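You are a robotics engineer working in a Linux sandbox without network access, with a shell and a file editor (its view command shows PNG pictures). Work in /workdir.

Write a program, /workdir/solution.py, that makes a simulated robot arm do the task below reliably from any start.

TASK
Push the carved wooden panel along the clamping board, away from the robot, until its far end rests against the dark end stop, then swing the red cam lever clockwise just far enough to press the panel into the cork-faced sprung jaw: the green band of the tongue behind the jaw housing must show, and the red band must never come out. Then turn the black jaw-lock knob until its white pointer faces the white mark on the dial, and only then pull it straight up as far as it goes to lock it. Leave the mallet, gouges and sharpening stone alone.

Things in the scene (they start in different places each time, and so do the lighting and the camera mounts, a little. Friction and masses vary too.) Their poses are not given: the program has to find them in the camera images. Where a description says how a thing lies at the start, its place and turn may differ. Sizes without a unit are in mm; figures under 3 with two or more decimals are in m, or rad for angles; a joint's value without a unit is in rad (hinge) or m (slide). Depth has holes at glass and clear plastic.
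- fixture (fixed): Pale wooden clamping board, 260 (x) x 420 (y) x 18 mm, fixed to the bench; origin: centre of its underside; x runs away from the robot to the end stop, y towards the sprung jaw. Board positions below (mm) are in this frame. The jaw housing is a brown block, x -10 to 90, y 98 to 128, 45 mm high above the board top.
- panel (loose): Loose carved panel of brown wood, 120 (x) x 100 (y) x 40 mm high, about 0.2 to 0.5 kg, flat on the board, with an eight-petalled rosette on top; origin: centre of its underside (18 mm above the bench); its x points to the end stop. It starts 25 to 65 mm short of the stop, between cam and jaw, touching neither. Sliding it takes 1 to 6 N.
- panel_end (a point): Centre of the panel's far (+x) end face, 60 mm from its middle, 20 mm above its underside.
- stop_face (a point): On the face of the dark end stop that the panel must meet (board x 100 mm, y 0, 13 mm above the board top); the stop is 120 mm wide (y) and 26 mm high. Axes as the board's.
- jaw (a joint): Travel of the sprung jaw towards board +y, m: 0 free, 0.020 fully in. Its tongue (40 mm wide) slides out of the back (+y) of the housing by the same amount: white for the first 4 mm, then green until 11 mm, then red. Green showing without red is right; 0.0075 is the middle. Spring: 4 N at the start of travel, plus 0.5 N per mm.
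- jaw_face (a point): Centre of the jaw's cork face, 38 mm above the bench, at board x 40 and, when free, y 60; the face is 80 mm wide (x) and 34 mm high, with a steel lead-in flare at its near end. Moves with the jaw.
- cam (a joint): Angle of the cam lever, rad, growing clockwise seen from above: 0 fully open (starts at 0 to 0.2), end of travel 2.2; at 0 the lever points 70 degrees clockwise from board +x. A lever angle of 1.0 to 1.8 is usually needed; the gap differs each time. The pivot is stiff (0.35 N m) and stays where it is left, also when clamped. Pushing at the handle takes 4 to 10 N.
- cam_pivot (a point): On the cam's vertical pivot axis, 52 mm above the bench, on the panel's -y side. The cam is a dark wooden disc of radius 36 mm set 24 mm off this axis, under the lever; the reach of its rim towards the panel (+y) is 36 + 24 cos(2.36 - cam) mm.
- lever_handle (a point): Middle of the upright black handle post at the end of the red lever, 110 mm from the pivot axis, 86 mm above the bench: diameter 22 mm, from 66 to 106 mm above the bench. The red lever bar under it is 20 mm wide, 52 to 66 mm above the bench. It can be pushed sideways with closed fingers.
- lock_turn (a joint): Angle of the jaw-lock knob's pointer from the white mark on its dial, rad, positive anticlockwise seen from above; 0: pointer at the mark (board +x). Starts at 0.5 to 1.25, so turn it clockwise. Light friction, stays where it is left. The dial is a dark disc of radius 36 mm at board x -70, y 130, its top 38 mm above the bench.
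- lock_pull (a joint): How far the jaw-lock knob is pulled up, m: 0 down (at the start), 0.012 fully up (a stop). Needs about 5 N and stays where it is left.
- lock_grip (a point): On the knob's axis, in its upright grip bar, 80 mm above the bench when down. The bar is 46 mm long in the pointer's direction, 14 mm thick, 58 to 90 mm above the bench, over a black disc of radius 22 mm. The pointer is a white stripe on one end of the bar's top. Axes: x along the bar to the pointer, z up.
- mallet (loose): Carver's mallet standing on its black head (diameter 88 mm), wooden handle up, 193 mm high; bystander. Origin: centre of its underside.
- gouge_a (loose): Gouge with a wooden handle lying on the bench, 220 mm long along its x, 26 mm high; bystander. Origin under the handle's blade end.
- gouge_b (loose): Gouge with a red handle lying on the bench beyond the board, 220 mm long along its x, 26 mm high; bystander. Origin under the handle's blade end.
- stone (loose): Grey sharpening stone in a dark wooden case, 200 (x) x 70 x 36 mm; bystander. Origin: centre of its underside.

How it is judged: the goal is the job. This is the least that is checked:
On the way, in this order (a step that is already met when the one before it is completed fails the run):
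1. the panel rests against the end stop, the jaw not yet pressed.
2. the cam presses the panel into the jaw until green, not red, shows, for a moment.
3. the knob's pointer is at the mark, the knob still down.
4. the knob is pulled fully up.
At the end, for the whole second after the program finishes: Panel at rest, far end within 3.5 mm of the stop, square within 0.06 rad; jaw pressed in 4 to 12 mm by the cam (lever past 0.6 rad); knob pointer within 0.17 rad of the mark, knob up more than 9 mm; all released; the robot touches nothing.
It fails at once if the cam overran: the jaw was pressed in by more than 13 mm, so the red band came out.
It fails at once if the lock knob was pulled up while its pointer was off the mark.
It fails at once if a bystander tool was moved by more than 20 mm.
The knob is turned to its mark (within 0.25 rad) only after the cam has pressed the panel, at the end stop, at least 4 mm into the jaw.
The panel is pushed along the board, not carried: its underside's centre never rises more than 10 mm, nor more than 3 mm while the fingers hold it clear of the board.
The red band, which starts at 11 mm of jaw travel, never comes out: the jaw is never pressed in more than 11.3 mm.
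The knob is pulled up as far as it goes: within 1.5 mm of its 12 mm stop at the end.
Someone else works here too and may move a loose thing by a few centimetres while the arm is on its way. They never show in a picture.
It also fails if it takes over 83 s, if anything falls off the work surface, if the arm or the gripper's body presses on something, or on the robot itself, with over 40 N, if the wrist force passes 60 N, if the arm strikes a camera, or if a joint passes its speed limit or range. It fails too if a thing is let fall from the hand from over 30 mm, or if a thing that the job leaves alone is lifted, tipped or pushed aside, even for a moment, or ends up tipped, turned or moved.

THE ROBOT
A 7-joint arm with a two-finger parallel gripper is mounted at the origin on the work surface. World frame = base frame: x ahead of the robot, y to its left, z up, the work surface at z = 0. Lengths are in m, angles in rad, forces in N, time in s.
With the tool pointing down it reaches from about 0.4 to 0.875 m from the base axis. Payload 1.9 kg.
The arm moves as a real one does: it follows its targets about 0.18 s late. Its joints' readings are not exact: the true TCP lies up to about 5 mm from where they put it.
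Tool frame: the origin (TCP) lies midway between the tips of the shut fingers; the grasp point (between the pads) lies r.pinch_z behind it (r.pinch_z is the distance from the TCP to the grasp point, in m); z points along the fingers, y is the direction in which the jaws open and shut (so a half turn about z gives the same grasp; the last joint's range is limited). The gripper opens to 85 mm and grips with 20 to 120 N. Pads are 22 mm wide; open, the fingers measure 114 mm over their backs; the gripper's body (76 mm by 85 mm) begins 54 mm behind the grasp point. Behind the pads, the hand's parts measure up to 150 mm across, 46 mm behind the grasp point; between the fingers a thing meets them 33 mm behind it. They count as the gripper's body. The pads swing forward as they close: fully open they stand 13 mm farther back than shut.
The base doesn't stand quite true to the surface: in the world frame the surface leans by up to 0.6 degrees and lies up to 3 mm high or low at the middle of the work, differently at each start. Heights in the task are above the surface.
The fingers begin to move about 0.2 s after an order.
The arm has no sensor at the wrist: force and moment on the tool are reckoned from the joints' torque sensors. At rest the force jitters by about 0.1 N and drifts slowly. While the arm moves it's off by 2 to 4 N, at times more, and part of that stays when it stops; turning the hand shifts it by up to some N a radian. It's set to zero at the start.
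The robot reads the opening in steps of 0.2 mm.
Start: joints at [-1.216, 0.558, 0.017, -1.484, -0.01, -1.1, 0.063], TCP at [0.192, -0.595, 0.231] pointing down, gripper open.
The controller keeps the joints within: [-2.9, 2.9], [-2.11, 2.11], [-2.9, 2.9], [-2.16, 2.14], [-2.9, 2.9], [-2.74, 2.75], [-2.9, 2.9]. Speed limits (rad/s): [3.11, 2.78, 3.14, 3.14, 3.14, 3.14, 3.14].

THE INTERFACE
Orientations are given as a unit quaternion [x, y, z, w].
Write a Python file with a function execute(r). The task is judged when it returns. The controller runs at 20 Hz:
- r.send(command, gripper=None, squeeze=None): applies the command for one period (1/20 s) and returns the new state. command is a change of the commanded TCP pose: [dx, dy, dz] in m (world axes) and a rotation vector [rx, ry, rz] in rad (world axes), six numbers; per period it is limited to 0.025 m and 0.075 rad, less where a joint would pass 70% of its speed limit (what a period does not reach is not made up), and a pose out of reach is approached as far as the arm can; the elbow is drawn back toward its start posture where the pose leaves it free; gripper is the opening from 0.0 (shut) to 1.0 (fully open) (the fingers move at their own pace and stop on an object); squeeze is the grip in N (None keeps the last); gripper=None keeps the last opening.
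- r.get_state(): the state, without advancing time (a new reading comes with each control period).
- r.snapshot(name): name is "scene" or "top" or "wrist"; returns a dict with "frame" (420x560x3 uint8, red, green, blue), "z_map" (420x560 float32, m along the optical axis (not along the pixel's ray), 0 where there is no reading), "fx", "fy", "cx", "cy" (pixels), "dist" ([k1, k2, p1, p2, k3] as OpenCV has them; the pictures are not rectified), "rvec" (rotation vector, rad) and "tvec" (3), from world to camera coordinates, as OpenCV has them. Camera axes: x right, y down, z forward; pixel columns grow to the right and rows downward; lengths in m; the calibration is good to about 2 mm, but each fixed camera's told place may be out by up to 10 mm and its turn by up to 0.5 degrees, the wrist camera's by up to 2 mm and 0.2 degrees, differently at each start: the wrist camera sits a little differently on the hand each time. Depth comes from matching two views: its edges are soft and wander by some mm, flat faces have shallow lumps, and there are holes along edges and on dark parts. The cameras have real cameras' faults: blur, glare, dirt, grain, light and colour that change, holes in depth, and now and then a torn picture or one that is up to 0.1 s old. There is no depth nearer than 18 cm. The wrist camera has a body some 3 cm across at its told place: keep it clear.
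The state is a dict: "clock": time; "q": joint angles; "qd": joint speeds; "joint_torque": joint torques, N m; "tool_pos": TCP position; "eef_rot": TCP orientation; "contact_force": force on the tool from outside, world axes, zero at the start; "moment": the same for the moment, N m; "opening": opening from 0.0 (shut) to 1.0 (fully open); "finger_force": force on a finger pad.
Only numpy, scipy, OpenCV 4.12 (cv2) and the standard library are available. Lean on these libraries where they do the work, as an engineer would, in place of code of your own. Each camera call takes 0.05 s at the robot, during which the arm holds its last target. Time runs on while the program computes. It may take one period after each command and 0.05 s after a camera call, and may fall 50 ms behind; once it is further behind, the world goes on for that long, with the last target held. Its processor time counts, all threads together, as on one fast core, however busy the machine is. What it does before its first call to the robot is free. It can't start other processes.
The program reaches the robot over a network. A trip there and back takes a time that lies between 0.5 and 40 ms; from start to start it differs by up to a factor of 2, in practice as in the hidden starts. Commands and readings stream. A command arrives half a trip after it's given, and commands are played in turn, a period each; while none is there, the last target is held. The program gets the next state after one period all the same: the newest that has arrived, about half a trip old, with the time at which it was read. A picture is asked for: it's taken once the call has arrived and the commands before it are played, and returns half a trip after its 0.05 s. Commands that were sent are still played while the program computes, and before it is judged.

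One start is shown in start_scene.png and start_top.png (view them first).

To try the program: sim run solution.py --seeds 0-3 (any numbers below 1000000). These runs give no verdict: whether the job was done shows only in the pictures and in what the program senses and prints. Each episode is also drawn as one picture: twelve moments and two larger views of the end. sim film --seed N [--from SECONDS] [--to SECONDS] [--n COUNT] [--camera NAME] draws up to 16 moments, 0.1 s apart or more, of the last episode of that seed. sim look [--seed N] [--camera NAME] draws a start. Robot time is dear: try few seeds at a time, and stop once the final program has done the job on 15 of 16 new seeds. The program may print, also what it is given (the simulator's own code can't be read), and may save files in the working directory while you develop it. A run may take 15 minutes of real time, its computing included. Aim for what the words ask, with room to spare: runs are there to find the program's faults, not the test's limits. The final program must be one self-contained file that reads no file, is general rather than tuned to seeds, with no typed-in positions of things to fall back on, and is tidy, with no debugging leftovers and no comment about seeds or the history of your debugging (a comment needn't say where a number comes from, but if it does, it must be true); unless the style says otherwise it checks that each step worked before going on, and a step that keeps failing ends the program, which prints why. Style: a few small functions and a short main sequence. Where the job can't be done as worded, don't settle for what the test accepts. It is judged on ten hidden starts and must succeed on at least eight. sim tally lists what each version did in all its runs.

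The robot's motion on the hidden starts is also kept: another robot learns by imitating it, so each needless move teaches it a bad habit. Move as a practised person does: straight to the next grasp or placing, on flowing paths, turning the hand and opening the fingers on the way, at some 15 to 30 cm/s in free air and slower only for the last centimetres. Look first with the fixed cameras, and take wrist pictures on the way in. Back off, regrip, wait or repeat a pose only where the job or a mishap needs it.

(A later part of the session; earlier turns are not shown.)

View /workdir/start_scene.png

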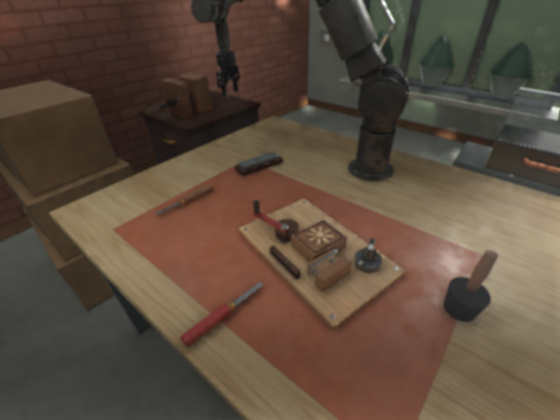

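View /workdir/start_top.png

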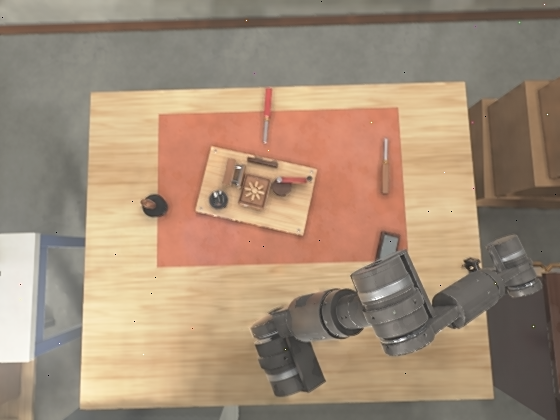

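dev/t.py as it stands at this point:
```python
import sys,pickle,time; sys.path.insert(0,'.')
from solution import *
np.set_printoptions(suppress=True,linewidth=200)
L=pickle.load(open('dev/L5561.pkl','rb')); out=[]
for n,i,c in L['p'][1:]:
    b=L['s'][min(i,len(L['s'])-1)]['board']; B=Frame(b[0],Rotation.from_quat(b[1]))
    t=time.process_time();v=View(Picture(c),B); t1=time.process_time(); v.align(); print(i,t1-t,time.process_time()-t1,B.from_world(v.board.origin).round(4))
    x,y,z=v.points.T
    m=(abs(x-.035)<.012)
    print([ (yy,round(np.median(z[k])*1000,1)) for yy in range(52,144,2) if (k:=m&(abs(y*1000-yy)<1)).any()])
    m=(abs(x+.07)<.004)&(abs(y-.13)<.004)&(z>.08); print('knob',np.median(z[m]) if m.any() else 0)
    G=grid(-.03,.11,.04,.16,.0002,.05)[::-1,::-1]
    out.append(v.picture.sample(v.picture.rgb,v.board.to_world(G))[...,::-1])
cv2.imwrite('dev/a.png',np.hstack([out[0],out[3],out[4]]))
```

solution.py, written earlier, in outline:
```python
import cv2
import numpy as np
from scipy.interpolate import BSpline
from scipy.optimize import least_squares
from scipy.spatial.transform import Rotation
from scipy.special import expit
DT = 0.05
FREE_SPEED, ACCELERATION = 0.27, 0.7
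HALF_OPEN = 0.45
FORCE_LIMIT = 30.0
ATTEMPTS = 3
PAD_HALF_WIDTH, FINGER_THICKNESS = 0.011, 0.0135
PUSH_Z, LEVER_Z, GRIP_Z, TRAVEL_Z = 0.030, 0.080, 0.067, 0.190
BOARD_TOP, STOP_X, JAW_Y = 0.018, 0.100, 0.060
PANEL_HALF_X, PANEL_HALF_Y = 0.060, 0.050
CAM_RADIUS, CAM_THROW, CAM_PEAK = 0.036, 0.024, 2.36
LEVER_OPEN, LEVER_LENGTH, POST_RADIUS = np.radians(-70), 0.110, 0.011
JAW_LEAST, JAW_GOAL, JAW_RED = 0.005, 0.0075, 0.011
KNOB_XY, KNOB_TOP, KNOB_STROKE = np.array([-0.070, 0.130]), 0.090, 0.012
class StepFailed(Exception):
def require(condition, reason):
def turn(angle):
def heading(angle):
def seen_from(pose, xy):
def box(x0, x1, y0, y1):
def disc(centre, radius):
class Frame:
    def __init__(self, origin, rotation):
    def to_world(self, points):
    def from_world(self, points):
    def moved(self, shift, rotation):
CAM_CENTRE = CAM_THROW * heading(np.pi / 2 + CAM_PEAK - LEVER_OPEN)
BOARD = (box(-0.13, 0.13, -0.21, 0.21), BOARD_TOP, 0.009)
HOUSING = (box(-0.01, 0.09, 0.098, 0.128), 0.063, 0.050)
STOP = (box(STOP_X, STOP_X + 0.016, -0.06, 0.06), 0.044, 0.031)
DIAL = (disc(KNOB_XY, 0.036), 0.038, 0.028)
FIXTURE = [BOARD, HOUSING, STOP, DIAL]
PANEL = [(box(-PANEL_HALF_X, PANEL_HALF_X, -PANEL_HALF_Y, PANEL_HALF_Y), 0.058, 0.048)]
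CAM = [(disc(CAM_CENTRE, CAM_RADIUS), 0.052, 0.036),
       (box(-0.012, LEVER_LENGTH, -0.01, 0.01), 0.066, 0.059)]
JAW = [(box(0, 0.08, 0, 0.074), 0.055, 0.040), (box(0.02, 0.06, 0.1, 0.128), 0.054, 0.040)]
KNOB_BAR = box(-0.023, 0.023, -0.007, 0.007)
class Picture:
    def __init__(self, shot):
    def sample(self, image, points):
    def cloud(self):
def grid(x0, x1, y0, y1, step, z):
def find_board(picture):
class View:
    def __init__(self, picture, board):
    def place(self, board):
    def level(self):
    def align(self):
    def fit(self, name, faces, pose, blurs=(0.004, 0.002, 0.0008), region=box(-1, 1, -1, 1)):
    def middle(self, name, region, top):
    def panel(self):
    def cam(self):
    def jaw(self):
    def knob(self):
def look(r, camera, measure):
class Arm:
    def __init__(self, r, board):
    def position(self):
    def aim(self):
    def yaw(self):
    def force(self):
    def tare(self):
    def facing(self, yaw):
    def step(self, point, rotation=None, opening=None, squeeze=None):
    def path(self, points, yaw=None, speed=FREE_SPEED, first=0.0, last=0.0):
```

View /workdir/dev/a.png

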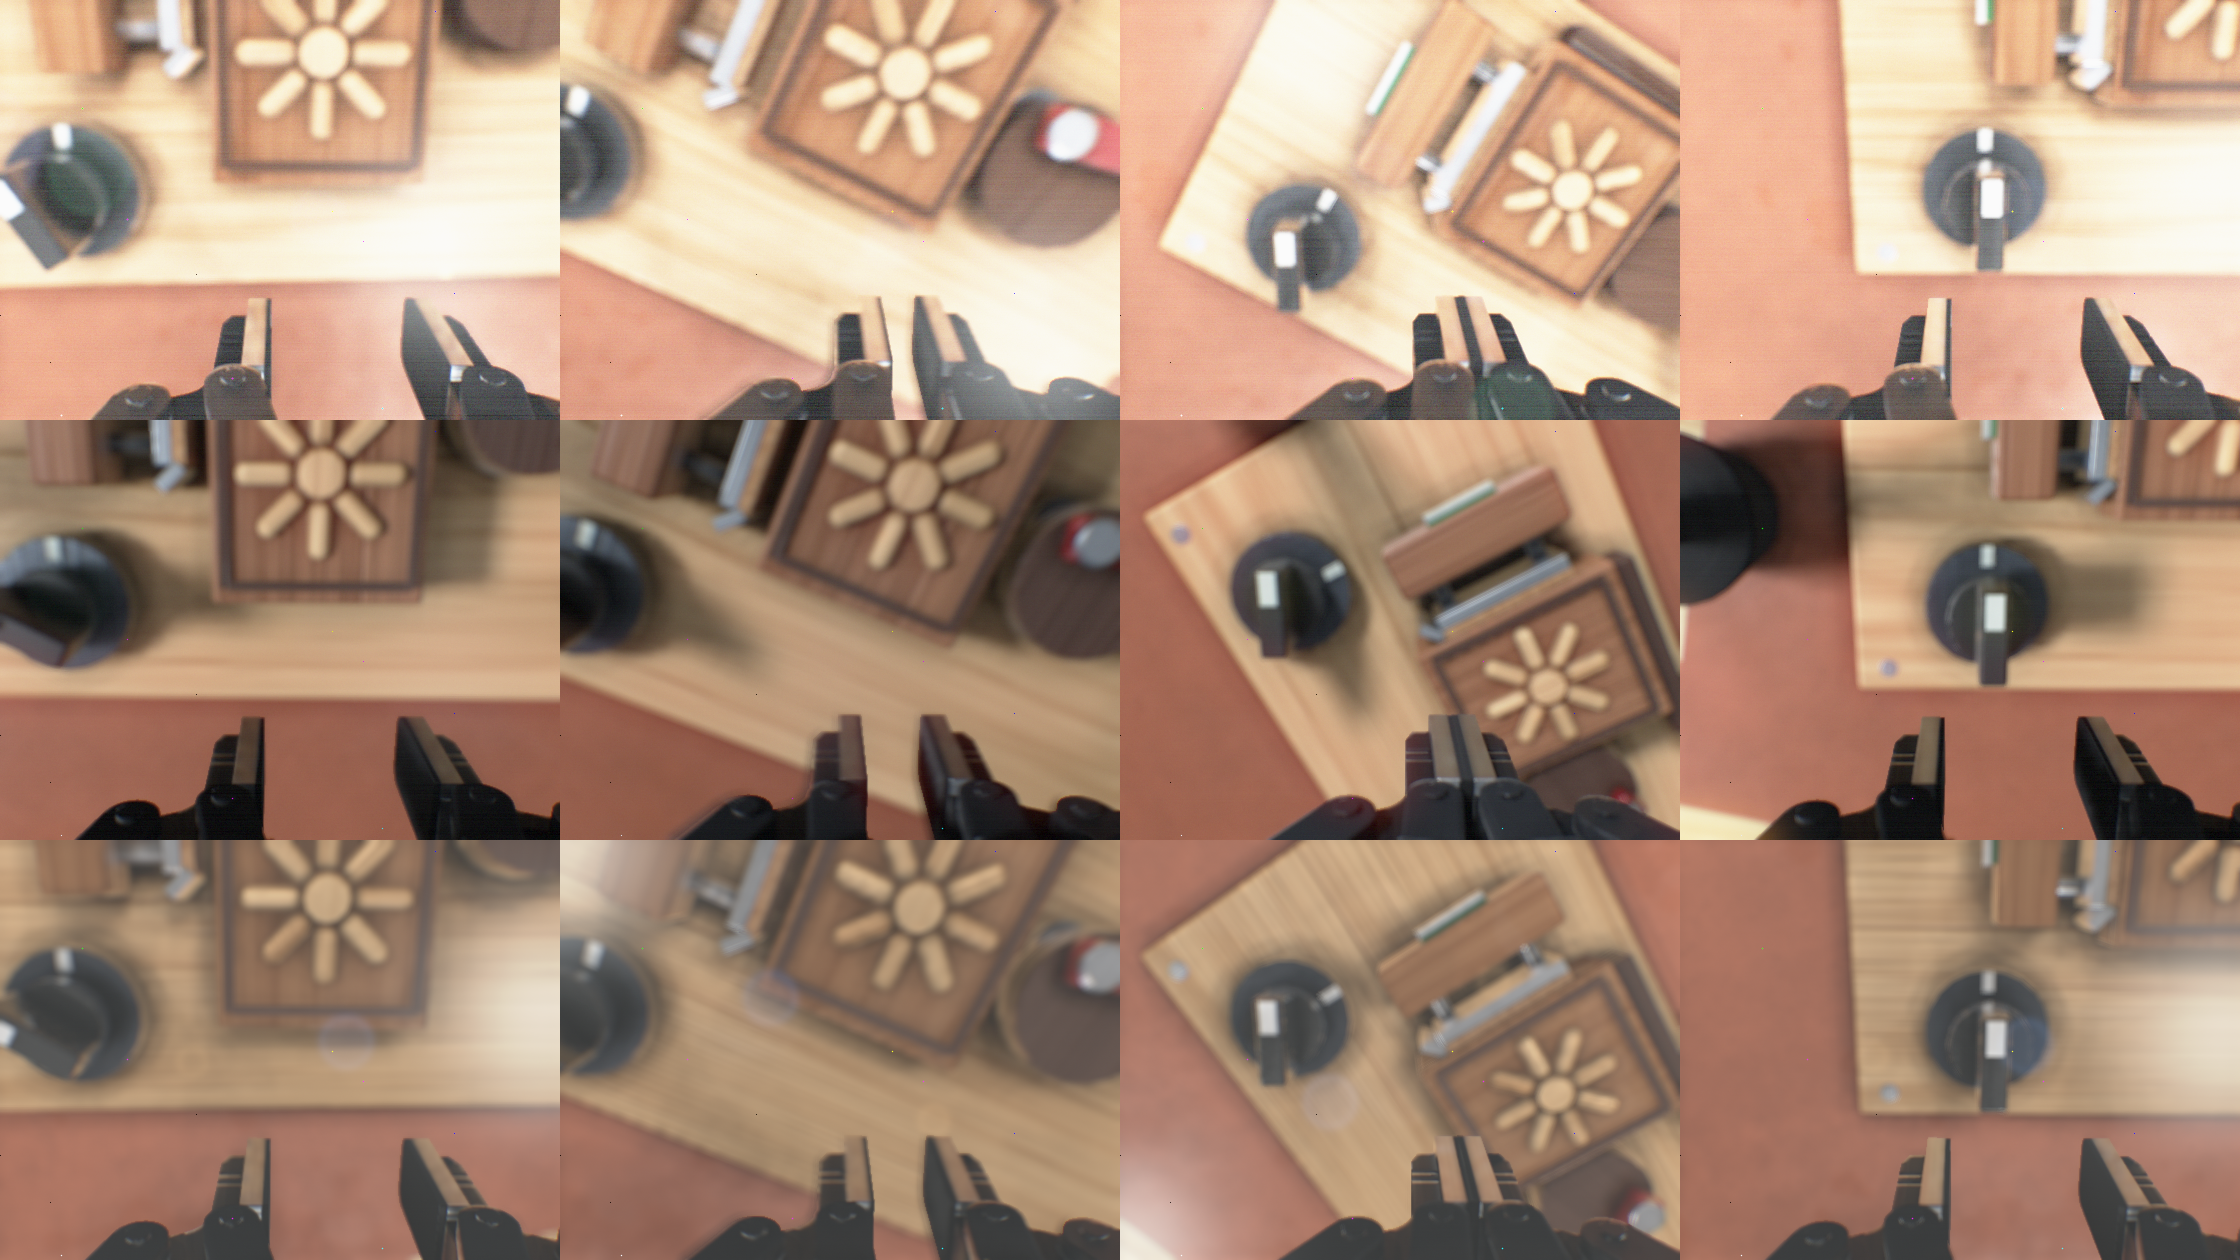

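```bash
cd /workdir; cat > dev/t.py <<'E'
import sys,pickle,time; sys.path.insert(0,'.')
from solution import *
np.set_printoptions(suppress=True,linewidth=200)
rows=[]
for tag in sys.argv[1:]:
  L=pickle.load(open('dev/L%s.pkl'%tag,'rb')); out=[]
  for n,i,c in (L['p'][1],L['p'][4]):
    b=L['s'][min(i,len(L['s'])-1)]['board']; B=Frame(b[0],Rotation.from_quat(b[1]))
    v=View(Picture(c),B).align(); P=v.points
    S=2200; im=np.zeros((int(.3*S),int(.45*S),3),'u1')
    px=lambda p:np.c_[(.225-p[:,1])*S,(.15-p[:,0])*S].astype(int)
    col=cv2.applyColorMap(np.clip(P[:,2]/.1*255,0,255).astype('u1')[:,None],cv2.COLORMAP_TURBO)[:,0]
    for k in np.argsort(P[:,2]): cv2.circle(im,tuple(map(int,px(P[k:k+1])[0])),1,col[k].tolist(),-1)
    yy,xx=np.mgrid[0:im.shape[0],0:im.shape[1]]; X=.15-yy/S; Y=.225-xx/S
    for o,_,_ in FIXTURE: im[abs(o(X,Y))<.00025]=255
    if i<100:
        for part,p in((CAM,v.cam()),(PANEL,v.panel())):
            for o,_,_ in part: im[abs(o(*seen_from(p,np.dstack([X,Y]))))<.00025]=255
    print('jaw',v.jaw())
    for f in FIXTURE:
        try: v.fit('single',[f],(0,0,0))
        except StepFailed as e: print(e)
    out.append(im)
  rows.append(np.hstack(out))
cv2.imwrite('dev/a.png',np.vstack(rows))
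E
python3 dev/t.py 5561 2840 2752
```

View /workdir/dev/a.png

```text
   fit board [0.001 0.    0.   ] 0.08
   fit cam [ 50.162 -78.814  -1.395] 0.11
   fit panel [-3.499  3.027 -0.032] 0.08
   fit jaw [-1.308 -0.39   0.006] 0.21
jaw -0.00038980436987159244
   fit single [0.038 0.231 0.001] 0.09
   fit single [ 0.107 -0.254 -0.002] 0.08
   fit single [-0.007 -0.574  0.003] 0.06
   fit single [2.233 2.409 0.023] 0.08
   fit board [-0.01   0.005 -0.   ] 0.11
   fit jaw [ 0.225  7.359 -0.   ] 0.07
jaw 0.0073586280254214365
   fit single [-0.066 -0.712 -0.006] 0.07
   fit single [-0.504  0.744 -0.005] 0.15
   fit single [-0.483  0.381 -0.002] 0.06
   fit single [0.146 0.192 0.005] 0.09
   fit board [ 0.005 -0.014 -0.   ] 0.16
   fit cam [ 50.21  -81.288  -1.283] 0.14
   fit panel [-2.776  0.428  0.005] 0.12
   fit jaw [ 0.714 -0.552  0.02 ] 0.2
jaw -0.0005516200469468728
   fit single [ 0.803 -0.369 -0.003] 0.19
   fit single [-0.155 -0.12   0.004] 0.14
   fit single [-0.55   1.406  0.004] 0.05
   fit single [-0.204  0.236 -0.   ] 0.12
   fit board [-0.007 -0.002 -0.   ] 0.17
   fit jaw [1.401 5.17  0.007] 0.08
jaw 0.005170181865585989
   fit single [-0.616 -1.827 -0.011] 0.15
   fit single [-0.282  0.855  0.   ] 0.18
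   fit single [-1.042  0.204  0.005] 0.09
   fit single [ 0.204 -0.201 -0.   ] 0.07
   fit board [ 0.002  0.002 -0.   ] 0.13
   fit cam [ 50.071 -79.47   -1.307] 0.13
   fit panel [-11.908   2.123  -0.02 ] 0.09
   fit jaw [ 0.63  -0.628  0.014] 0.23
jaw -0.0006281305009990636
   fit single [0.114 0.52  0.   ] 0.15
   fit single [ 0.517 -0.674  0.005] 0.14
   fit single [-0.151  0.248  0.002] 0.06
   fit single [-0.248  0.292  0.001] 0.09
   fit board [-0.004  0.001 -0.   ] 0.16
   fit jaw [0.396 5.849 0.   ] 0.09
jaw 0.0058489238052632335
   fit single [-0.504 -1.346 -0.01 ] 0.13
   fit single [-0.344  0.877 -0.   ] 0.18
   fit single [-1.1   -0.123  0.005] 0.11
   fit single [ 0.441 -0.343  0.002] 0.07
```

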